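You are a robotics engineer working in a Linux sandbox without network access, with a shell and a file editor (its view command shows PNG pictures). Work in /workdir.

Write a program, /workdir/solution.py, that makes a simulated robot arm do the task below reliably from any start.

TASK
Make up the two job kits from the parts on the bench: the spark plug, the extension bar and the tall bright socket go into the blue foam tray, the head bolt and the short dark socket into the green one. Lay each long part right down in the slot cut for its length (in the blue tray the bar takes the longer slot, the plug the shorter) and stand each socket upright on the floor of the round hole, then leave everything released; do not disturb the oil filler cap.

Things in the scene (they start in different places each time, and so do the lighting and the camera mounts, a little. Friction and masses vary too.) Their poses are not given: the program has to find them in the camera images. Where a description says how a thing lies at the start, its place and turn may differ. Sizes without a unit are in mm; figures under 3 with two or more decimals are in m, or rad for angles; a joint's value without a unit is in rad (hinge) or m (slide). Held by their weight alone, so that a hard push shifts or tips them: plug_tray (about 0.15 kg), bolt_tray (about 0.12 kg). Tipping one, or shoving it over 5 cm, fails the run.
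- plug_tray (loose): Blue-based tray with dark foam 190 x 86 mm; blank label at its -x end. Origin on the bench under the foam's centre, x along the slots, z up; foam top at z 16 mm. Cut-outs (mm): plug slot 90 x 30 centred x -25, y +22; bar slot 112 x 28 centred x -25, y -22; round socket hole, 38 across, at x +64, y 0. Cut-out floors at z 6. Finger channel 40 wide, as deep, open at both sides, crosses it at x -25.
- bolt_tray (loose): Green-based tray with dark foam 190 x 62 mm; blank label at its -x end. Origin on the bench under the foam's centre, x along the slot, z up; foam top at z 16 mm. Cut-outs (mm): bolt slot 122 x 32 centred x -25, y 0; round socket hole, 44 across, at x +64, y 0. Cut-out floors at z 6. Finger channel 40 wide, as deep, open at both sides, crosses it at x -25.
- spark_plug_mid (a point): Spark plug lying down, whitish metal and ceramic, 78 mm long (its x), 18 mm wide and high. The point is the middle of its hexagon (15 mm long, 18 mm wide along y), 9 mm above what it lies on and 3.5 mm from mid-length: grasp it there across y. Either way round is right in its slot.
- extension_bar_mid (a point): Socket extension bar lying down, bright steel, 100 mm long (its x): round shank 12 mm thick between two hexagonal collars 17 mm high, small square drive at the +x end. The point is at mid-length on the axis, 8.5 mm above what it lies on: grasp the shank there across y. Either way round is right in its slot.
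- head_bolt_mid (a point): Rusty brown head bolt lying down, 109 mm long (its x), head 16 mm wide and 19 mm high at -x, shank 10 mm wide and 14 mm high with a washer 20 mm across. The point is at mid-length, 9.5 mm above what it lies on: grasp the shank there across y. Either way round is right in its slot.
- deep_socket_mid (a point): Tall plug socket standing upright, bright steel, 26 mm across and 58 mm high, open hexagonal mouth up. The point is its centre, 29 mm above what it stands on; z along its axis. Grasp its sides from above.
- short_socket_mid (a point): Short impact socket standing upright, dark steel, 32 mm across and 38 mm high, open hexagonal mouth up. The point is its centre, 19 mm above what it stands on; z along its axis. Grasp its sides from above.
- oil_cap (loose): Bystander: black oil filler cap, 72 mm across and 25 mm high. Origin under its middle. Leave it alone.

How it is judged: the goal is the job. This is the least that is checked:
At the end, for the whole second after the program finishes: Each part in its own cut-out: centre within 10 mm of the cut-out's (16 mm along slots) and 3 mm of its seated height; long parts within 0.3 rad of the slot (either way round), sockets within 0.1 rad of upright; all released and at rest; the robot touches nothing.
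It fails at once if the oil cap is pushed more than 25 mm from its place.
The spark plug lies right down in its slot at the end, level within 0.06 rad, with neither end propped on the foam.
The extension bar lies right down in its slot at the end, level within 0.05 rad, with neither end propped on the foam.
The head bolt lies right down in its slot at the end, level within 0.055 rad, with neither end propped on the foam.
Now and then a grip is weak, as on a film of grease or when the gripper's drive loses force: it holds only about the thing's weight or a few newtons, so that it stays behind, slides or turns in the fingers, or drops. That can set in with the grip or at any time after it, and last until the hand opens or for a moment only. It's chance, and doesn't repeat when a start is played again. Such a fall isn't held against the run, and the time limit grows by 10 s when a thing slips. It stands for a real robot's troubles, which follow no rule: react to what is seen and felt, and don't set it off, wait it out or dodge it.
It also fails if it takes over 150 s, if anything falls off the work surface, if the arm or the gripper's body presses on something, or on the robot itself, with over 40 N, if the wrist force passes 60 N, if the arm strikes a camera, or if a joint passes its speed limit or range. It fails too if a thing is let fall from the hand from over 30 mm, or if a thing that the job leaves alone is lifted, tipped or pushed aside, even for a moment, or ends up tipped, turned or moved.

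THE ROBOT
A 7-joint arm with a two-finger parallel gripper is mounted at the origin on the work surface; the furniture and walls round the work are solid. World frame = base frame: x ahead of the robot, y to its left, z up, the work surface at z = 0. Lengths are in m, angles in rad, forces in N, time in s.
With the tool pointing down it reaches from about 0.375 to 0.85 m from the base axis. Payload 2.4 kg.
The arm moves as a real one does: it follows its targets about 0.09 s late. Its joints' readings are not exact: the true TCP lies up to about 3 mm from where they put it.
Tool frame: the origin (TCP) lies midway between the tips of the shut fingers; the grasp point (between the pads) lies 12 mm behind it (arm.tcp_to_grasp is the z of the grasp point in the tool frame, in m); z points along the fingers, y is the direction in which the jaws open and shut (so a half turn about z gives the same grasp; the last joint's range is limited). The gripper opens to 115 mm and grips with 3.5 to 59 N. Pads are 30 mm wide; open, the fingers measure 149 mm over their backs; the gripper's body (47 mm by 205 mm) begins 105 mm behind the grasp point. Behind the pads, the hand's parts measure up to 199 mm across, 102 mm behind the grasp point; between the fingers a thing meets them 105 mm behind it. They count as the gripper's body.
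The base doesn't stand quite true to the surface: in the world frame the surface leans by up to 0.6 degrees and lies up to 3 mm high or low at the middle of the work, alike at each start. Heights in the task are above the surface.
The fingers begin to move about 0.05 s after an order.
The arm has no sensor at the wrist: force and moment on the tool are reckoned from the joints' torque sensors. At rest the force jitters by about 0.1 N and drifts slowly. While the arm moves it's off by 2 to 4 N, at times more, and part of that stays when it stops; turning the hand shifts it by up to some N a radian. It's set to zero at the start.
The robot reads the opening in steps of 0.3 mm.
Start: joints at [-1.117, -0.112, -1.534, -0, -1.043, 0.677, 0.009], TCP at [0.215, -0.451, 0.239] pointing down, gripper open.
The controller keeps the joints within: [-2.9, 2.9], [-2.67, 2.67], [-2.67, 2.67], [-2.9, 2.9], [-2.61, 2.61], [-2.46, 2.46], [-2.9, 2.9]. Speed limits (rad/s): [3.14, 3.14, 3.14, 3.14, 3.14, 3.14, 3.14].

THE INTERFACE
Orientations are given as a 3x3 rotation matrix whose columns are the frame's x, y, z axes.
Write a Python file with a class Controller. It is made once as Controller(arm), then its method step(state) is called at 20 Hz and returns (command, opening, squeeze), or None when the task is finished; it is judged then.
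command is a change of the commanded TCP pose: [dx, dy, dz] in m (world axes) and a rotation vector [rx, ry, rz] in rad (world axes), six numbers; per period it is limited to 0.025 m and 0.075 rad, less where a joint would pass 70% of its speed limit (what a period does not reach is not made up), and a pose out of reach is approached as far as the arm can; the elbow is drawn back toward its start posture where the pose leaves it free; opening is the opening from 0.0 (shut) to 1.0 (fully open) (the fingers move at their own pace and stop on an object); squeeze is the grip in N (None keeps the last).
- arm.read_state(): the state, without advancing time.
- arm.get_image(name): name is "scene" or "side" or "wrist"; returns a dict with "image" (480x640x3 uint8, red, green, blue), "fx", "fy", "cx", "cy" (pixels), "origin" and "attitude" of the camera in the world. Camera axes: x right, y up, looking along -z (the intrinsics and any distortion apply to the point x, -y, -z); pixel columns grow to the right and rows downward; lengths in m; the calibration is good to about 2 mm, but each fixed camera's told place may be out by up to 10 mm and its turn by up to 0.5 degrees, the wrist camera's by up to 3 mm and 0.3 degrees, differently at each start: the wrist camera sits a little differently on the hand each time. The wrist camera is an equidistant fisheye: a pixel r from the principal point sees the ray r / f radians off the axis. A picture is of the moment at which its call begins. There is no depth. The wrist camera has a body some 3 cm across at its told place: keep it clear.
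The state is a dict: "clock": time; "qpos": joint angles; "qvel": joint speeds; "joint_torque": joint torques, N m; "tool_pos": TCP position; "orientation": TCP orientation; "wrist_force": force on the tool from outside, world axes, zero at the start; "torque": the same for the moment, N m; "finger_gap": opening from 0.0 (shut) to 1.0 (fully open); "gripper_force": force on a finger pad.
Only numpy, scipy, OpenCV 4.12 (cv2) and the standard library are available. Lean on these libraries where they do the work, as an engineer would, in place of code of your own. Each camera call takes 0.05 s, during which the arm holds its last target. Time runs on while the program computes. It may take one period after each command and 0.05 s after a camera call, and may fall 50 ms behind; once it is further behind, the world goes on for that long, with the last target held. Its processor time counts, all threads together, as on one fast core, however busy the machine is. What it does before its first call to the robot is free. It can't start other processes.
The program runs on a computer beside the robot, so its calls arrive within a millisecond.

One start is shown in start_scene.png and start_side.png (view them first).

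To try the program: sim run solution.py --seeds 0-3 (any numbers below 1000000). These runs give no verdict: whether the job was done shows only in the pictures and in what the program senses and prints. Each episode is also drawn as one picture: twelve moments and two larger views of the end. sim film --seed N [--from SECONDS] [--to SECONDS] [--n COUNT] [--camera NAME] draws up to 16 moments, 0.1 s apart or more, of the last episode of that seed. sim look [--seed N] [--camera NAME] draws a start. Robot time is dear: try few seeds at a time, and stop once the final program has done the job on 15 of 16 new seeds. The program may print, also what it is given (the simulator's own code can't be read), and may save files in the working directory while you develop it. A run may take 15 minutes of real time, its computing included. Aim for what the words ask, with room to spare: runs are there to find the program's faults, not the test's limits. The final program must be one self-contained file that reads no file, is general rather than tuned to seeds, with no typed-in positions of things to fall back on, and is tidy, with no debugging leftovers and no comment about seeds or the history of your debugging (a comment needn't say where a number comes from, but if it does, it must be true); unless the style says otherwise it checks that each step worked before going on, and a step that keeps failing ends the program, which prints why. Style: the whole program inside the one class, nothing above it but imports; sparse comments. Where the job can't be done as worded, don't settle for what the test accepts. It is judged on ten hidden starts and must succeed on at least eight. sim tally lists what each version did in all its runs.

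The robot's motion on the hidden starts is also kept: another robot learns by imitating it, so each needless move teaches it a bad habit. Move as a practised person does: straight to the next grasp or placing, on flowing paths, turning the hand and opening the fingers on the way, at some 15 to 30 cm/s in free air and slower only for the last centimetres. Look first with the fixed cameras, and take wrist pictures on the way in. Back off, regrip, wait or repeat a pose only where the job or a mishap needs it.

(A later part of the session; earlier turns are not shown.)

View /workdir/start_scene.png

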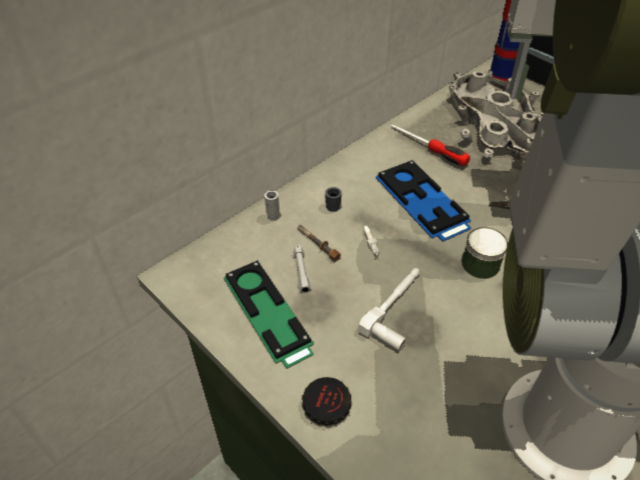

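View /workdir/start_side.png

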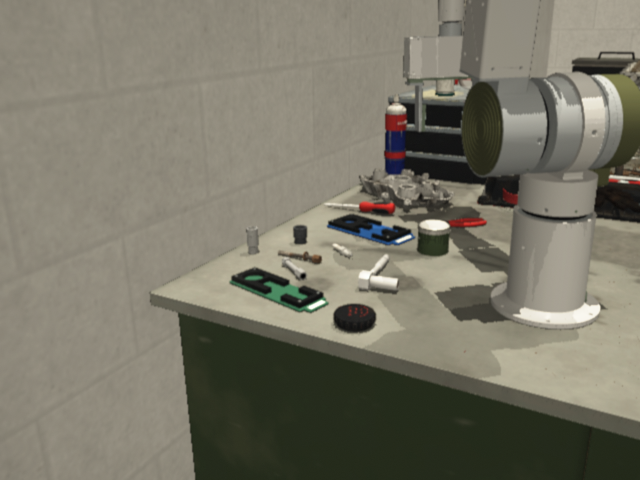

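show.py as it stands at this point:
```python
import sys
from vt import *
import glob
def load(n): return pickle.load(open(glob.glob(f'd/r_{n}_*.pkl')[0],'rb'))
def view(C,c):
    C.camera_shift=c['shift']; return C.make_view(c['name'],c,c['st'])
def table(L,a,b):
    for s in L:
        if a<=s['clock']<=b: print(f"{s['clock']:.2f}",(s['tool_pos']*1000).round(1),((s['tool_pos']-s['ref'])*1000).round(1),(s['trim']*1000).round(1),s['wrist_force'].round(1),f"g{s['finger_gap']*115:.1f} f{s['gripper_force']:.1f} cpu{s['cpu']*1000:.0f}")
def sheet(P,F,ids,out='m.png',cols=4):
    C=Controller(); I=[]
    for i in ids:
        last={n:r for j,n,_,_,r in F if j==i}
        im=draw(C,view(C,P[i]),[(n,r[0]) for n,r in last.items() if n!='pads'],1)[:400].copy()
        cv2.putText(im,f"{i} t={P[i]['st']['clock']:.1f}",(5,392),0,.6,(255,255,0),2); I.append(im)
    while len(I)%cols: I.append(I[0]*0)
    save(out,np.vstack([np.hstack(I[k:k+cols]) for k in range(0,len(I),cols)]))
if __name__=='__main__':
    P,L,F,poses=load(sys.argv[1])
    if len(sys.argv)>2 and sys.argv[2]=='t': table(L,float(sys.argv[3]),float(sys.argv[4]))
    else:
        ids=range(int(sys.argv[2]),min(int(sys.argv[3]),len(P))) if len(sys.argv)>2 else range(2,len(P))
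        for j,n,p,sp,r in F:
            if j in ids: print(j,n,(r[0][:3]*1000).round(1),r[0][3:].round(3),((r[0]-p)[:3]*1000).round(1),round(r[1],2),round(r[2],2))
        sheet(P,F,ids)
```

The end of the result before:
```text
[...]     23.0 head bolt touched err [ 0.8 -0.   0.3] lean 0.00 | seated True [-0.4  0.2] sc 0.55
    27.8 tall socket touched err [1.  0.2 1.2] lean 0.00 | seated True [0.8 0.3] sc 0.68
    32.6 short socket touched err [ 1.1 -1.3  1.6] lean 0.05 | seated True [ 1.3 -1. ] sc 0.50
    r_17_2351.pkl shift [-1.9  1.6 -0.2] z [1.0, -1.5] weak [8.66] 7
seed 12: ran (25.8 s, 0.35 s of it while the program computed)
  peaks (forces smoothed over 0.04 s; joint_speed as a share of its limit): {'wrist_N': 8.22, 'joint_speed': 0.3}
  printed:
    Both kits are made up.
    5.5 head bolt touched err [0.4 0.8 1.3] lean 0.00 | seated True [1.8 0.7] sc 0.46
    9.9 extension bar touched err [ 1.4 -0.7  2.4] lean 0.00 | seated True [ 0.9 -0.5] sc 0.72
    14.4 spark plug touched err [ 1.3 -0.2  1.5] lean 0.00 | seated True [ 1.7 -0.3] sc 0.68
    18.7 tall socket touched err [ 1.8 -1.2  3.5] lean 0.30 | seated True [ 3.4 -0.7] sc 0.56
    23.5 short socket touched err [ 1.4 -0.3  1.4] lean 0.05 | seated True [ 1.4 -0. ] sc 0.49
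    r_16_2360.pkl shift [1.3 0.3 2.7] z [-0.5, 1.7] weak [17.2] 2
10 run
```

```bash
cd /workdir; python3 show.py 17 t 8.5 11.0 | cut -c1-130; python3 show.py 17 t 17.2 18.2;  python3 show.py 8 t 12.3 14.2 | awk '{print $1,$(NF-2),$(NF-1)}' | xargs; python3 show.py 10 t 7.6 8 | awk '{print $1,$(NF-2),$(NF-1)}' | xargs; python3 show.py 17 6 22 | grep -v -e blue -e green -e "^15 short"; python3 show.py 15 4 6 >/dev/null; cp m.png m2.png; python3 show.py 17 6 22 >/dev/null
```

View /workdir/m.png

View /workdir/m2.png

```text
8.51 [ 408.7 -201.2   37.6] [ 7.1 34.5  1.4] [0. 0. 0.] [ 1.6  1.  -0.9] g9.2 f35.0 cpu0
8.56 [ 405.8 -214.4   37.6] [ 7.1 34.5  1.4] [0. 0. 0.] [ 0.1  0.8 -0.2] g9.2 f35.0 cpu1
8.61 [ 402.8 -227.6   37.5] [ 6.9 34.5  1.3] [0. 0. 0.] [0.4 1.2 0.3] g9.2 f35.0 cpu1
8.66 [ 399.8 -240.7   37.5] [ 6.9 34.6  1.3] [0. 0. 0.] [1.3 1.2 0.3] g9.4 f14.7 cpu0
8.71 [ 396.9 -253.8   37.4] [ 6.8 34.6  1.3] [0. 0. 0.] [-1.   0.1  0.2] g9.4 f5.1 cpu0
8.76 [ 394.  -267.    37.4] [ 6.7 34.3  1.2] [0. 0. 0.] [ 1.2  0.4 -1.2] g8.7 f35.1 cpu0
8.81 [ 391.  -280.1   37.3] [ 6.3 33.1  1.2] [0. 0. 0.] [1.  0.7 0.5] g8.7 f35.0 cpu0
8.86 [ 388.  -293.1   37.3] [ 5.6 30.5  1.1] [0. 0. 0.] [0.7 0.5 0.9] g8.7 f35.0 cpu1
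8.91 [ 385.2 -305.7   37.2] [ 4.7 26.6  1. ] [0. 0. 0.] [ 1.1  0.  -0.7] g8.7 f35.0 cpu0
8.96 [ 382.6 -317.2   37. ] [ 3.6 21.6  0.9] [0. 0. 0.] [-0.8 -0.3  0.2] g8.7 f35.0 cpu0
9.01 [ 380.3 -327.2   36.9] [ 2.2 16.3  0.7] [0. 0. 0.] [ 1.  -1.1 -0.2] g8.7 f35.0 cpu1
9.06 [ 378.4 -335.2   36.7] [ 0.9 11.   0.5] [0. 0. 0.] [ 0.9 -0.8  0.3] g8.7 f35.0 cpu0
9.11 [ 377.1 -341.2   36.5] [0.  6.5 1. ] [0. 0. 0.] [-0.2 -1.1 -0.1] g8.7 f35.0 cpu0
9.16 [ 376.6 -345.1   36.3] [-0.4  3.3  4.8] [0. 0. 0.] [ 0.9 -0.8  0.6] g8.7 f35.0 cpu8
9.26 [ 376.4 -348.2   35.5] [-0.6  1.   8.2] [0. 0. 0.] [0.8 0.1 0.7] g8.7 f35.0 cpu15
9.31 [ 376.8 -348.2   34.5] [-0.3  1.5 11.7] [0. 0. 0.] [0.5 1.  2.1] g8.7 f35.0 cpu0
9.36 [ 377.8 -349.    32.1] [ 0.6  1.  12.8] [0. 0. 0.] [0.8 0.5 2.3] g8.7 f35.0 cpu0
9.41 [ 378.6 -350.2   28.3] [ 1.3 -0.1 11.4] [0. 0. 0.] [-0.3  0.5  2.4] g8.7 f35.0 cpu0
9.46 [ 379.3 -351.1   24. ] [ 1.9 -0.8  9. ] [0. 0. 0.] [ 0.  -0.1  1.3] g8.7 f35.0 cpu0
9.51 [ 378.8 -350.8   20. ] [ 1.4 -0.5 -1. ] [0. 0. 0.] [ 0.2 -0.6  5.6] g8.7 f35.0 cpu0
9.56 [ 378.8 -351.    18. ] [ 1.4 -0.7 -3.4] [0. 0. 0.] [ 1.3 -0.6  8.9] g8.7 f35.0 cpu0
9.61 [ 378.8 -351.    18.1] [ 1.4 -0.7 -5.5] [0. 0. 0.] [ 1.2 -0.1  6.9] g8.7 f35.0 cpu0
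9.66 [ 378.7 -351.    18.5] [ 1.3 -0.7 -8.3] [0. 0. 0.] [0.5 0.5 6.5] g8.7 f35.0 cpu0
9.71 [ 378.6 -350.9   18.6] [  1.3  -0.7 -10.1] [0. 0. 0.] [1.5 0.  4.9] g8.7 f35.0 cpu0
9.76 [ 377.7 -350.2   19.8] [ 0.3  0.1 -9.2] [0. 0. 0.] [ 1.5 -0.4  0.9] g8.7 f35.0 cpu0
9.81 [ 375.9 -348.6   21.7] [-1.4  1.7 -7.3] [0. 0. 0.] [ 0.3  0.3 -0.4] g8.7 f35.0 cpu0
9.86 [ 376.1 -348.7   24. ] [-1.2  1.6 -4.9] [0. 0. 0.] [-0.7  0.4  0.5] g8.7 f35.0 cpu0
9.91 [ 377.4 -350.1   25.9] [ 0.1  0.2 -3.1] [0. 0. 0.] [-1.1 -0.4  0.7] g8.7 f35.0 cpu0
9.96 [ 377.7 -350.6   26.8] [ 0.4 -0.4 -2.2] [0. 0. 0.] [-1.4 -0.4  0.3] g8.7 f35.0 cpu12
10.06 [ 377. -350.   27.] [-0.4  0.2 -2. ] [0. 0. 0.] [-1.5  0.4  0. ] g8.7 f35.0 cpu14
10.11 [ 376.9 -350.    27.2] [-0.6 -0.1 -1.8] [0. 0. 0.] [-1.2  0.5  0.2] g8.7 f35.0 cpu1
10.16 [ 377.1 -350.2   27.5] [-0.6 -0.6 -1.5] [0. 0. 0.] [-0.9 -0.1  0.7] g8.7 f35.0 cpu1
10.21 [ 377.3 -350.4   27.8] [-0.4 -0.8 -1.1] [0. 0. 0.] [-0.1 -0.5  1. ] g8.7 f35.0 cpu0
10.26 [ 377.3 -350.4   28. ] [-0.5 -0.8 -0.5] [0. 0. 0.] [-0.3 -0.   1.1] g8.7 f35.0 cpu0
10.31 [ 377.2 -350.4   28.2] [-0.5 -0.8  1.5] [0. 0. 0.] [-0.1 -0.1  0.9] g8.7 f35.0 cpu1
10.36 [ 377.3 -350.4   28.2] [-0.5 -0.8  5. ] [0. 0. 0.] [0.1 0.1 1. ] g8.7 f35.0 cpu0
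10.41 [ 377.2 -350.3   28.1] [-0.5 -0.7  8.1] [0. 0. 0.] [0.1 0.1 0.4] g8.7 f35.0 cpu0
10.46 [ 377.2 -350.3   28. ] [-0.6 -0.7 10.1] [0. 0. 0.] [-0.5  0.6  1. ] g8.7 f35.0 cpu0
10.51 [ 378.5 -351.5   27.1] [ 0.8 -1.9 11.2] [0. 0. 0.] [0.1 1.  1.5] g8.7 f35.0 cpu0
10.56 [ 380.  -352.9   24.5] [ 2.2 -3.3 10.6] [0. 0. 0.] [ 1.2 -1.5  1. ] g8.7 f35.0 cpu0
10.61 [ 379.2 -352.2   21.1] [ 1.5 -2.6  9.1] [0. 0. 0.] [ 1.3 -0.6  0.8] g8.7 f35.0 cpu0
10.66 [ 378.7 -351.6   18.4] [ 1.  -2.1 -1. ] [0. 0. 0.] [ 1.2 -1.3  9.6] g8.7 f35.0 cpu0
10.71 [ 379.1 -352.    16.9] [ 1.3 -2.4 -2.5] [0. 0. 0.] [ 2.3 -1.7 10.8] g8.7 f35.0 cpu0
10.76 [ 379.1 -352.    16.7] [ 1.4 -2.4 -2.7] [0. 0. 0.] [ 3.1 -2.2  8.5] g8.7 f35.0 cpu0
10.81 [ 378.6 -351.7   16.9] [ 0.9 -2.1 -2.5] [0. 0. 0.] [ 1.5 -1.9  0.9] g11.3 f0.0 cpu0
10.86 [ 377.8 -350.8   16.3] [ 0.1 -1.2 -3.4] [0. 0. 0.] [ 1.4 -1.8  0.4] g16.0 f0.0 cpu35
10.96 [ 377.5 -350.6   16.7] [-0.2 -1.  -4.6] [0. 0. 0.] [ 1.7 -2.3  1. ] g19.1 f0.0 cpu0
17.21 [576.6 -99.1  16.1] [ 0.5 -0.4  0. ] [0. 0. 0.] [-0.2 -1.1  1.2] g56.1 f0.0 cpu0
17.26 [576.8 -99.1  16.2] [ 0.7 -0.4  0.1] [0. 0. 0.] [-0.4 -0.9  1. ] g53.2 f0.0 cpu0
17.31 [576.9 -99.1  16.2] [ 0.8 -0.4  0.1] [0. 0. 0.] [-0.6 -1.1  0.9] g48.3 f0.0 cpu0
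17.36 [577.  -99.1  16.2] [ 0.8 -0.4  0.1] [0. 0. 0.] [-0.6 -1.   0.8] g42.5 f0.0 cpu0
17.41 [577.  -99.2  16.2] [ 0.9 -0.5  0.1] [0. 0. 0.] [-0.6 -1.   0.9] g36.5 f0.0 cpu0
17.46 [577.2 -99.1  16.2] [ 1.  -0.4 -0. ] [0. 0. 0.] [-0.2 -0.9 -0.6] g31.2 f35.2 cpu2
17.51 [577.1 -99.2  16.2] [ 1.  -0.5 -1.1] [0. 0. 0.] [-0.6 -0.9  1.7] g31.2 f35.0 cpu0
17.56 [577.1 -99.2  16.2] [ 1.  -0.5 -3.6] [0. 0. 0.] [-0.5 -0.9  2. ] g31.2 f35.0 cpu1
17.61 [577.1 -99.2  16.2] [ 1.  -0.5 -8.1] [0. 0. 0.] [-0.4 -0.9  1.9] g31.2 f35.0 cpu0
17.66 [577.1 -99.2  16.2] [  1.   -0.5 -14.8] [0. 0. 0.] [ 0.8 -1.1  1.3] g31.5 f16.0 cpu0
17.71 [575.7 -98.9  16.3] [ -0.4  -0.1 -23.1] [0. 0. 0.] [ 2.4 -0.8 -1.7] g31.7 f10.5 cpu0
17.76 [571.1 -98.3  18.3] [ -4.7   1.2 -30.7] [0. 0. 0.] [ 0.6  0.5 -3.4] g31.7 f10.0 cpu0
17.81 [568.5 -98.   24.8] [ -6.5   3.3 -34.3] [0. 0. 0.] [-0.1 -0.6 -3.9] g31.5 f9.9 cpu0
17.86 [570.5 -98.7  35.6] [ -3.1   6.1 -33.3] [0. 0. 0.] [-0.8 -0.  -2. ] g31.2 f9.8 cpu0
17.91 [ 574.1 -100.3   48.5] [  1.4   6.7 -26.6] [0. 0. 0.] [ 0.5  0.4 -0.2] g20.7 f0.0 cpu0
17.96 [ 576.  -103.1   61.6] [  4.    5.3 -17.7] [0. 0. 0.] [1.6 1.4 0.2] g8.7 f0.0 cpu0
18.01 [ 576.3 -106.9   72.4] [ 4.6  2.5 -9.6] [0. 0. 0.] [ 1.1 -1.1  0.7] g3.1 f0.0 cpu0
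18.06 [ 576.1 -109.6   79.5] [ 4.7  0.4 -4.2] [0. 0. 0.] [ 0.9 -0.7  0.8] g1.0 f0.0 cpu0
18.11 [ 574.8 -110.7   82.8] [ 3.6 -0.4 -2. ] [0. 0. 0.] [1.5 0.2 0.4] g0.5 f0.0 cpu0
18.16 [ 572.7 -111.3   83.7] [ 1.6 -0.7 -1.9] [0. 0. 0.] [ 1.5 -0.1 -0.6] g0.5 f0.0 cpu0
12.33 g16.0 f35.0 12.38 g16.0 f35.0 12.43 g16.0 f35.0 12.48 g16.3 f14.7 12.53 g16.3 f7.3 12.58 g16.3 f6.7 12.63 g16.3 f6.6 12.68 g16.3 f6.6 12.73 g16.3 f6.6 12.78 g16.3 f6.6 12.83 g16.3 f6.6 12.88 g16.3 f6.6 12.93 g16.3 f6.6 12.98 g16.3 f6.6 13.03 g16.3 f6.6 13.08 g16.3 f6.6 13.13 g16.3 f6.6 13.18 g16.3 f6.6 13.28 g16.3 f6.6 13.33 g16.3 f6.6 13.38 g16.3 f6.6 13.43 g16.3 f6.6 13.48 g16.3 f6.6 13.53 g16.3 f6.6 13.58 g16.3 f6.6 13.63 g16.3 f6.6 13.68 g16.3 f6.6 13.73 g16.3 f6.6 13.78 g16.3 f6.6 13.83 g16.3 f6.6 13.88 g16.3 f6.6 13.93 g16.3 f6.6 13.98 g16.3 f6.6 14.03 g16.3 f6.6 14.08 g16.3 f6.6 14.13 g16.5 f6.6 14.18 g19.1 f0.0
7.61 g9.2 f35.0 7.66 g9.2 f35.0 7.71 g9.2 f35.0 7.76 g9.4 f14.7 7.81 g9.4 f7.8 7.86 g9.2 f35.0 7.91 g9.2 f35.0 7.96 g9.2 f35.0
6 head bolt [432.5 -90.4  10.9] [6.009 0.   ] [-0.9 -3.1  0. ] 0.6 1.0
6 head bolt [427.9 -89.   10.9] [9.149 0.   ] [-5.4 -1.7  0. ] 0.29 1.0
7 head bolt [ 374.5 -343.2   41.2] [-0.636  0.   ] [-0.8  1.1  0. ] 0.48 0.62
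7 head bolt [ 375.8 -344.6   41.2] [-0.636 -0.346] [ 0.4 -0.3  0. ] 0.48 0.63
7 head bolt [ 375.8 -345.1   41.2] [-0.636 -0.384] [-0.  -0.5  0. ] 0.49 0.63
8 head bolt [ 375.7 -348.7   31.6] [-0.638  0.   ] [0.2 0.2 0. ] 0.46 0.62
8 head bolt [ 375.6 -349.1   31.6] [-0.638 -0.174] [ 0.1 -0.1  0. ] 0.47 0.63
8 head bolt [ 376.2 -349.8   31.6] [-0.638 -0.284] [ 0.5 -0.8  0. ] 0.5 0.62
9 head bolt [ 376.8 -350.5   13.9] [-0.64  0.  ] [ 0.  -0.2  0. ] 0.56 0.8
9 head bolt [ 374.6 -350.8   13.9] [2.449 0.   ] [-2.2 -0.5  0. ] 0.28 0.85
10 extension bar [ 448.8 -164.     9.2] [5.624 0.   ] [-1.2 -1.9  0. ] 0.67 1.0
10 extension bar [ 446.8 -162.5    9.2] [8.766 0.   ] [-3.1 -0.5  0. ] 0.41 1.0
11 extension bar [440.2  16.8  47.1] [-0.665  0.003] [ 0.2 -0.2  0. ] 0.73 0.74
11 extension bar [440.4  16.8  47.1] [-0.665  0.041] [ 0.3 -0.2  0. ] 0.73 0.74
11 extension bar [440.4  16.8  47.1] [-0.665  0.033] [0. 0. 0.] 0.73 0.74
12 extension bar [437.9  22.1  15.5] [-0.674  0.   ] [-0.4 -0.1  0. ] 0.74 0.85
12 extension bar [440.5  20.   15.5] [2.47 0.  ] [ 2.3 -2.3  0. ] 0.5 0.87
13 short socket [576.  -98.6  19.4] [0.    1.571] [-0.7 -3.3  0. ] 0.58 1.0
14 short socket [566.8 -98.4  19.3] [0.    1.571] [ 0.8 -0.4  0. ] 0.56 1.0
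14 short socket [490.2 -29.2  19.3] [0.    1.571] [-3.8  2.8  0. ] 0.27 0.89
14 short socket [481.1 -17.6  19.3] [0.    1.571] [-3.9  2.4  0. ] 0.24 0.57
14 short socket [551.3 -11.1  19.3] [0.    1.571] [-8.7  8.9  0. ] 0.37 0.39
14 short socket [523.9 -51.4  19.3] [0.    1.571] [-9.1  7.6  0. ] 0.25 0.79
14 short socket [468.9 -11.4  19.3] [0.    1.571] [-4.1  8.6  0. ] 0.08 0.35
14 short socket [566.8 -98.4  19.3] [0.    1.571] [-0. -0.  0.] 0.56 1.0
14 short socket [566.8 -98.4  19.3] [0.    1.571] [0. 0. 0.] 0.56 1.0
14 short socket [548.1 -15.9  36. ] [0.    1.571] [-3.2 -4.8  0. ] 0.0 0.19
14 short socket [548.1 -15.9  36. ] [0.    1.571] [0. 0. 0.] 0.0 0.19
14 short socket [493.6 -31.6  36. ] [0.    1.571] [ 3.4 -2.4  0. ] 0.24 0.71
14 short socket [493.7 -31.5  36. ] [0.    1.571] [0. 0. 0.] 0.24 0.71
14 short socket [522.8 -54.1  36. ] [0.    1.571] [-1.1 -2.6  0. ] 0.23 0.83
14 short socket [522.8 -54.1  36. ] [0.    1.571] [0. 0. 0.] 0.23 0.81
14 short socket [477.9 -11.2  36. ] [0.    1.571] [-3.2  6.4  0. ] 0.0 0.28
14 short socket [473.1  -6.4  26. ] [0.    1.571] [-4.8  4.8  0. ] 0.0 0.26
14 short socket [468.9 -11.4  26. ] [0.    1.571] [0. 0. 0.] 0.0 0.25
14 short socket [468.9 -11.4  26. ] [0.    1.571] [0. 0. 0.] 0.0 0.25
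14 short socket [568.3 -99.8  31.3] [0.    1.571] [-0.7  1.2  0. ] 0.45 1.0
14 short socket [492.1 -30.3  31.3] [0.    1.571] [-1.9  1.7  0. ] 0.25 0.75
14 short socket [521.7 -53.4  31.3] [0.    1.571] [-5.3 -0.4  0. ] 0.22 0.84
14 short socket [553.9 -17.3  31.3] [0.    1.571] [-9.1  8.7  0. ] 0.29 0.4
14 short socket [485.8 -22.8  31.3] [0.    1.571] [3.8 0.2 0. ] 0.26 0.55
14 short socket [556.  -11.1  31.3] [0.    1.571] [-7.  -9.1  0. ] 0.15 0.44
14 short socket [566.8 -98.5  19.3] [0.    1.571] [-1.4  1.3  0. ] 0.56 1.0
14 short socket [566.8 -98.5  19.3] [0.    1.571] [0. 0. 0.] 0.56 1.0
14 short socket [552.3 -18.9  36. ] [0.    1.571] [-1.6 -1.6  0. ] 0.0 0.29
14 short socket [552.3 -18.9  36. ] [0.    1.571] [0. 0. 0.] 0.0 0.29
14 short socket [486.9 -23.5  36. ] [0.    1.571] [ 1.  -0.8  0. ] 0.24 0.57
14 short socket [493.7 -31.6  36. ] [0.    1.571] [ 6.8 -8.1  0. ] 0.25 0.67
14 short socket [493.7 -31.6  36. ] [0.    1.571] [ 1.5 -1.2  0. ] 0.23 0.75
14 short socket [493.7 -31.6  36. ] [0.    1.571] [0. 0. 0.] 0.23 0.72
14 short socket [526.7 -53.4  36. ] [0.    1.571] [5. 0. 0.] 0.27 0.73
14 short socket [522.7 -54.2  36. ] [0.    1.571] [-4.  -0.8  0. ] 0.22 0.84
14 short socket [552.7 -18.7  36. ] [0.    1.571] [-3.3 -7.5  0. ] 0.35 0.31
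14 short socket [552.7 -18.7  36. ] [0.    1.571] [0. 0. 0.] 0.0 0.3
14 short socket [491.4 -31.   16.3] [2.288 0.   ] [-2.6 -2.   0. ] 0.4 0.91
14 short socket [510.1 -44.9  16.3] [2.519 0.   ] [ 1.1 -0.9  0. ] 0.4 0.92
14 short socket [517.  -46.7  16.3] [4.031 0.   ] [-4.   3.3  0. ] 0.46 0.65
14 short socket [497.8 -35.6  16.3] [5.46 0.  ] [ 0.8 -0.6  0. ] 0.36 1.0
14 short socket [511.1 -42.3  16.3] [5.678 0.   ] [-3.9  7.7  0. ] 0.47 0.79
14 short socket [483.7 -29.9  16.3] [0.547 0.   ] [-1.3 -0.9  0. ] 0.3 0.91
14 short socket [514.  -47.7  33. ] [5.588 0.   ] [ 2.8 -5.4  0. ] 0.44 0.88
14 short socket [513.9 -47.7  33. ] [5.586 0.   ] [-0.1 -0.   0. ] 0.44 0.85
14 short socket [523.2 -46.5  33. ] [4.044 0.   ] [6.2 0.3 0. ] 0.54 0.61
14 short socket [523.3 -46.4  33. ] [4.047 0.   ] [0. 0. 0.] 0.52 0.62
14 short socket [514.5 -48.2  33. ] [2.532 0.   ] [ 4.4 -3.2  0. ] 0.41 0.88
14 short socket [514.6 -48.2  33. ] [2.527 0.   ] [ 0.1 -0.1  0. ] 0.41 0.88
14 short socket [486.7 -23.2  33. ] [2.378 0.   ] [-4.7  7.8  0. ] 0.37 0.64
14 short socket [486.3 -22.6  33. ] [2.364 0.   ] [-0.4  0.6  0. ] 0.39 0.62
14 short socket [498.1 -36.4  33. ] [5.439 0.   ] [ 0.3 -0.8  0. ] 0.26 0.95
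14 short socket [498.  -36.4  33. ] [5.444 0.   ] [-0.1  0.   0. ] 0.26 0.92
14 short socket [486.  -30.1  33. ] [0.641 0.   ] [ 2.3 -0.2  0. ] 0.34 0.65
14 short socket [488.8 -34.5  33. ] [0.59 0.  ] [ 2.9 -4.5  0. ] 0.32 0.79
14 short socket [505.6 -38.1  28.3] [2.419 0.   ] [-0.4 -0.1  0. ] 0.41 0.76
14 short socket [486.8 -23.3  28.3] [2.369 0.   ] [-7.2  5.7  0. ] 0.38 0.65
14 short socket [487.1 -24.9  28.3] [5.279 0.   ] [-0.9  1.1  0. ] 0.22 0.76
14 short socket [502.3 -39.8  28.3] [5.49 0.  ] [-0.7  1.2  0. ] 0.38 1.0
14 short socket [522.1 -45.5  28.3] [4.041 0.   ] [1.1 1.5 0. ] 0.54 0.62
14 short socket [500.4 -28.6  28.3] [0.875 0.   ] [0.4 0.4 0. ] 0.42 0.65
14 short socket [523.3 -46.4  33. ] [4.052 0.   ] [ 1.2 -0.9  0. ] 0.52 0.62
14 short socket [523.2 -46.5  33. ] [4.048 0.   ] [-0. -0.  0.] 0.52 0.62
14 short socket [502.6 -30.2  33. ] [0.878 0.   ] [ 2.2 -1.6  0. ] 0.42 0.64
14 short socket [502.6 -30.2  33. ] [0.876 0.   ] [0. 0. 0.] 0.42 0.64
14 short socket [506.  -41.4  33. ] [2.503 0.   ] [ 0.3 -3.2  0. ] 0.42 0.82
14 short socket [505.9 -41.3  33. ] [2.501 0.   ] [-0.1  0.1  0. ] 0.41 0.83
14 short socket [505.  -40.7  33. ] [5.547 0.   ] [ 2.8 -0.9  0. ] 0.41 0.88
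14 short socket [505.  -40.5  33. ] [5.551 0.   ] [-0.   0.1  0. ] 0.41 0.89
14 short socket [486.3 -22.5  33. ] [2.371 0.   ] [-0.5  0.7  0. ] 0.38 0.61
14 short socket [486.2 -22.4  33. ] [2.362 0.   ] [-0.1  0.1  0. ] 0.38 0.62
14 short socket [491.1 -29.8  33. ] [5.267 0.   ] [ 4.  -4.8  0. ] 0.24 0.81
14 short socket [491.1 -29.7  33. ] [5.276 0.   ] [0.  0.1 0. ] 0.24 0.81
15 head bolt [ 372.8 -354.    13.9] [-0.654  0.   ] [-4.  -3.5  0. ] 0.74 0.61
15 head bolt [ 371.6 -352.7   13.9] [2.543 0.   ] [-5.2 -2.2  0. ] 0.56 0.59
15 tall socket [ 531.6 -181.4   28.8] [0.    1.571] [-1.9 -3.7  0. ] 0.66 1.0
15 spark plug [465.2  57.3  16. ] [-0.671  0.   ] [0. 0. 0.] 0.0 0.0
15 spark plug [465.2  57.3  16. ] [2.47 0.  ] [0. 0. 0.] 0.0 0.0
15 extension bar [437.9  22.1  15.5] [-0.674  0.   ] [0. 0. 0.] 0.0 0.16
15 extension bar [437.9  22.1  15.5] [2.467 0.   ] [0. 0. 0.] 0.0 0.16
16 head bolt [ 377.  -351.    13.9] [-0.647  0.   ] [4.2 3.1 0. ] 0.6 1.0
16 head bolt [ 374.9 -349.9   13.9] [2.422 0.   ] [2.  4.1 0. ] 0.31 1.0
17 head bolt [ 372.3 -346.2   19.2] [-0.647 -0.011] [-0.4  0.5  0. ] 0.53 0.64
17 head bolt [ 372.7 -346.7   19.2] [-0.647 -0.299] [ 0. -0.  0.] 0.55 0.61
17 head bolt [ 372.6 -346.5   19.2] [-0.647 -0.289] [-0.1  0.1  0. ] 0.55 0.6
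18 head bolt [ 376.1 -348.3   14. ] [-0.64  0.  ] [ 0.4 -0.   0. ] 0.55 0.8
18 head bolt [ 374.3 -349.2   14. ] [2.455 0.   ] [-1.5 -0.9  0. ] 0.28 0.81
19 tall socket [ 533.  -180.3   28.8] [0.    1.571] [1.3 1.1 0. ] 0.59 1.0
20 tall socket [522.9 -18.1  86.1] [-0.266  1.577] [-0.5 -0.1  0. ] 0.62 1.0
20 tall socket [524.1 -18.2  90.1] [-0.266  1.551] [ 0.8 -0.2 12.4] 0.64 1.0
20 tall socket [524.2 -18.4  90.4] [-0.266  1.551] [ 0.1 -0.2  0.3] 0.65 1.0
21 tall socket [521.5 -16.7  36. ] [0.    1.571] [-0.1 -0.2  0. ] 0.68 1.0
```

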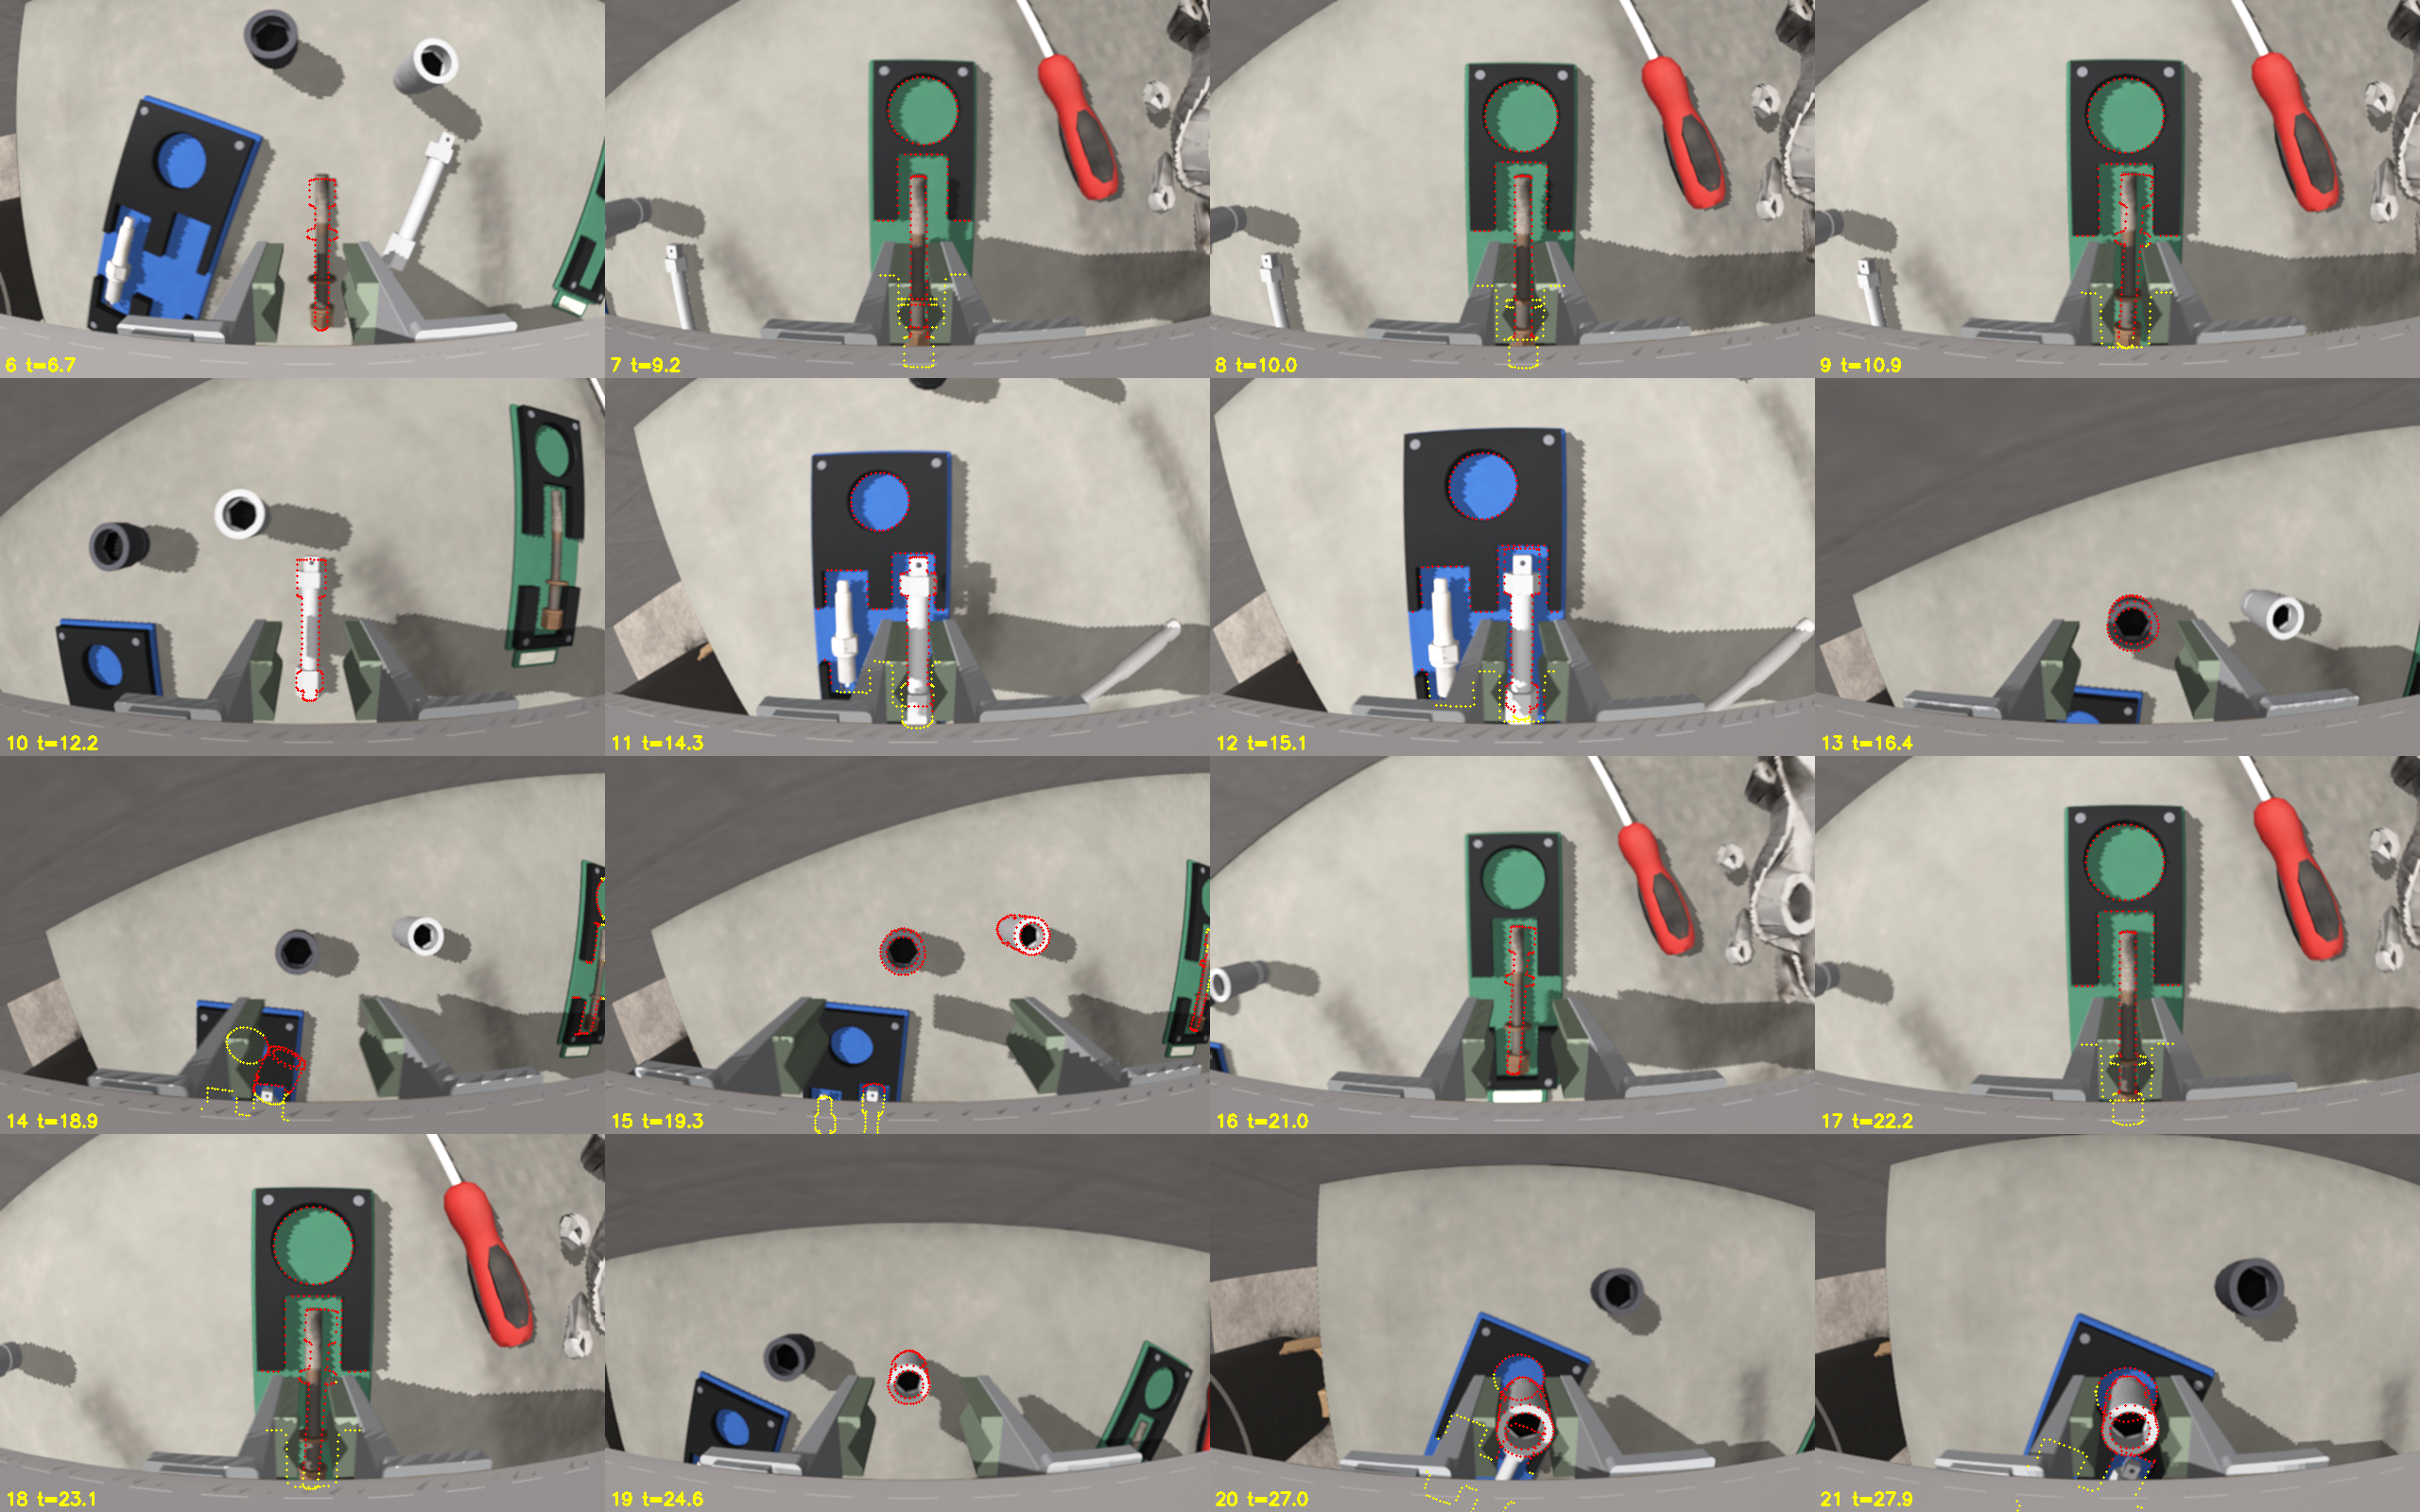

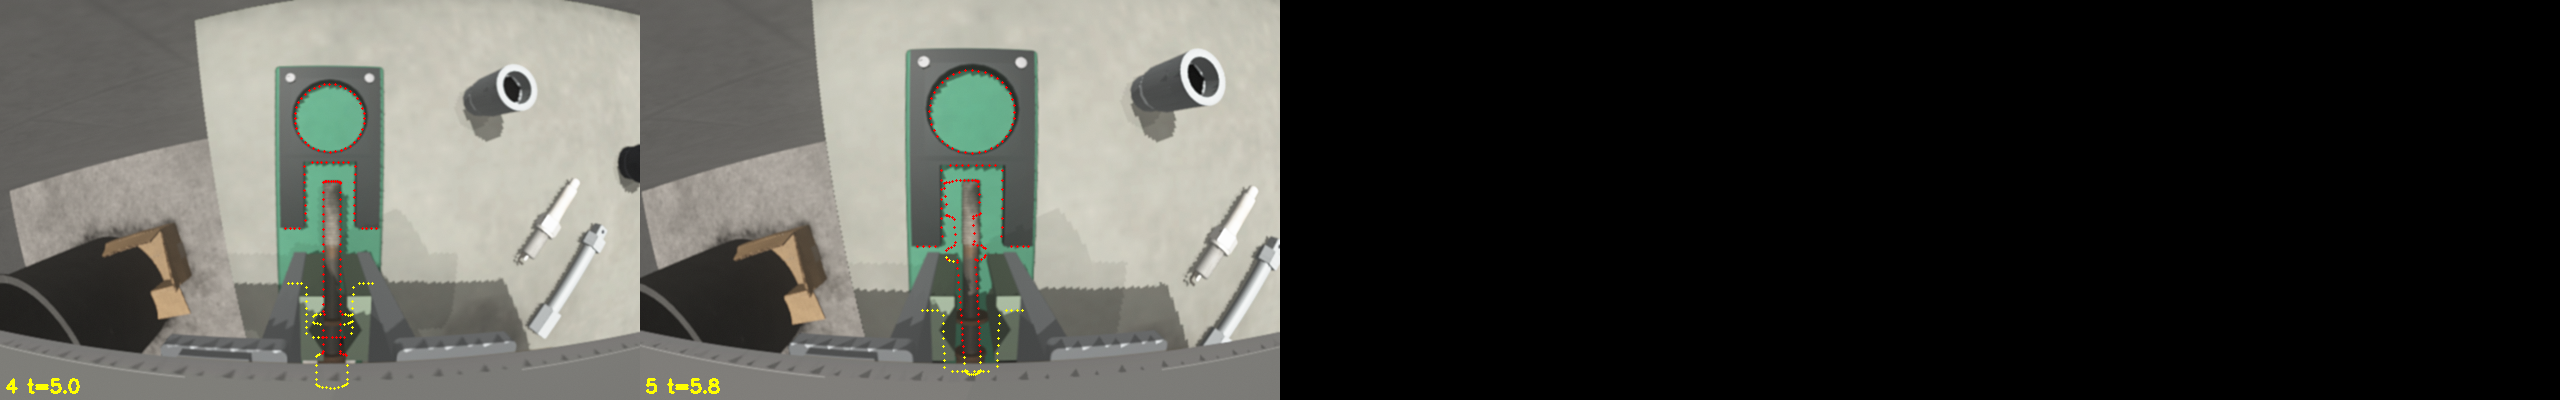

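```bash
cd /workdir; cat > t8.py <<'E'
from show import *
for run in sys.argv[1:]:
    P,L,F,_=load(run); o=[]
    for t in ('blue','green'):
        r=[r[0] for j,n,p,sp,r in F if n==t and j>2 and sp[2]>0]
        o.append(f"{t} {(np.ptp(r,axis=0)[:3]*1e3).round(1)} {np.ptp(r,axis=0)[3]:.3f}")
    dips=[];fz=[]
    for i in range(1,len(L)-14):
        if L[i-1]['held'] and not L[i]['held']:
            seg=[l for l in L[i:i+14] if l['tool_pos'][2]<L[i]['tool_pos'][2]+.008]
            dips.append(round(1e3*max(np.linalg.norm((l['tool_pos']-L[i]['tool_pos'])[:2]) for l in seg),1))
        if L[i]['held'] and not L[i-1]['held']: fz.append(round(max(l['gripper_force'] for l in L[i-5:i-2]),1))
    print(run,*o,list(map(float,dips)),fz,'cpu',sorted(round(l['cpu']*1e3) for l in L[1:])[-3:])
E
python3 t8.py 5 6 7 8 9 10 11 12 13 14 15 16 17
```

```text
5 blue [0.3 0.3 0.4] 0.010 green [0.  0.2 0.1] 0.001 [3.9, 3.5, 6.0, 7.5, 6.4] [0.0, 0.0, 0.0, 0.0, 0.0] cpu [34, 35, 39]
6 blue [0.7 0.6 0.7] 0.006 green [0.5 0.7 1.6] 0.016 [3.8, 4.3, 5.7, 7.0, 7.4] [0.0, 0.0, 0.0, 0.0, 0.0] cpu [35, 37, 38]
7 blue [0.3 0.4 0.9] 0.002 green [0.1 0.4 0.1] 0.001 [5.3, 5.4, 5.7, 7.3, 6.7] [0.5, 0.0, 0.0, 0.0, 0.0] cpu [33, 41, 43]
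8 blue [0.7 0.3 0.7] 0.007 green [0.1 0.1 0.1] 0.000 [4.1, 5.5, 5.1, 7.0, 6.1] [0.0, 0.0, 0.0, 0.0, 0.0] cpu [27, 32, 35]
9 blue [0.5 0.5 0.7] 0.001 green [0.1 0.1 0.1] 0.001 [5.5, 5.9, 5.6, 7.3, 6.2] [0.0, 0.0, 0.0, 0.0, 0.0] cpu [33, 35, 36]
10 blue [0.4 0.2 1.5] 0.005 green [0.1 0.1 0.3] 0.000 [4.4, 1.5, 5.9, 7.3, 7.3] [0.0, 0.0, 0.0, 0.0, 0.0] cpu [27, 30, 35]
11 blue [1.5 1.  1.1] 0.008 green [0.2 0.1 1. ] 0.002 [5.7, 5.9, 5.8, 7.1, 5.8] [0.0, 0.0, 0.0, 0.0, 0.0] cpu [28, 32, 35]
12 blue [0.3 0.2 1.1] 0.006 green [0.  0.2 0.9] 0.001 [6.1, 3.6, 5.8, 6.7, 6.2] [0.0, 0.0, 0.0, 0.0, 0.0] cpu [28, 29, 36]
13 blue [0.7 0.4 1.6] 0.010 green [0.3 0.1 0.2] 0.001 [5.9, 5.9, 6.1, 7.7, 6.2] [0.0, 0.0, 0.0, 0.0, 0.0] cpu [29, 30, 32]
14 blue [0.1 0.2 0.7] 0.008 green [1.  1.8 2. ] 0.004 [5.4, 7.0, 5.6, 6.3, 5.9] [0.0, 0.0, 0.0, 0.0, 0.0] cpu [31, 33, 41]
15 blue [0.7 0.9 0.7] 0.006 green [0.1 0.3 0.1] 0.001 [6.2, 5.7, 6.0, 6.3, 6.0] [0.0, 0.0, 0.0, 0.0, 0.0] cpu [35, 38, 43]
16 blue [0.5 0.4 0.8] 0.005 green [0.  0.  0.1] 0.000 [5.6, 4.1, 5.3, 6.8, 6.5] [0.0, 0.0, 0.0, 0.0, 0.0] cpu [33, 35, 38]
17 blue [0.2 0.8 1.3] 0.008 green [0.4 1.1 1.2] 0.003 [5.5, 6.5, 3.6, 0.0, 5.8, 5.9, 6.6] [0.0, 0.0, 0.0, 0.0, 0.0, 0.0, 0.0] cpu [39, 39, 349]
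```

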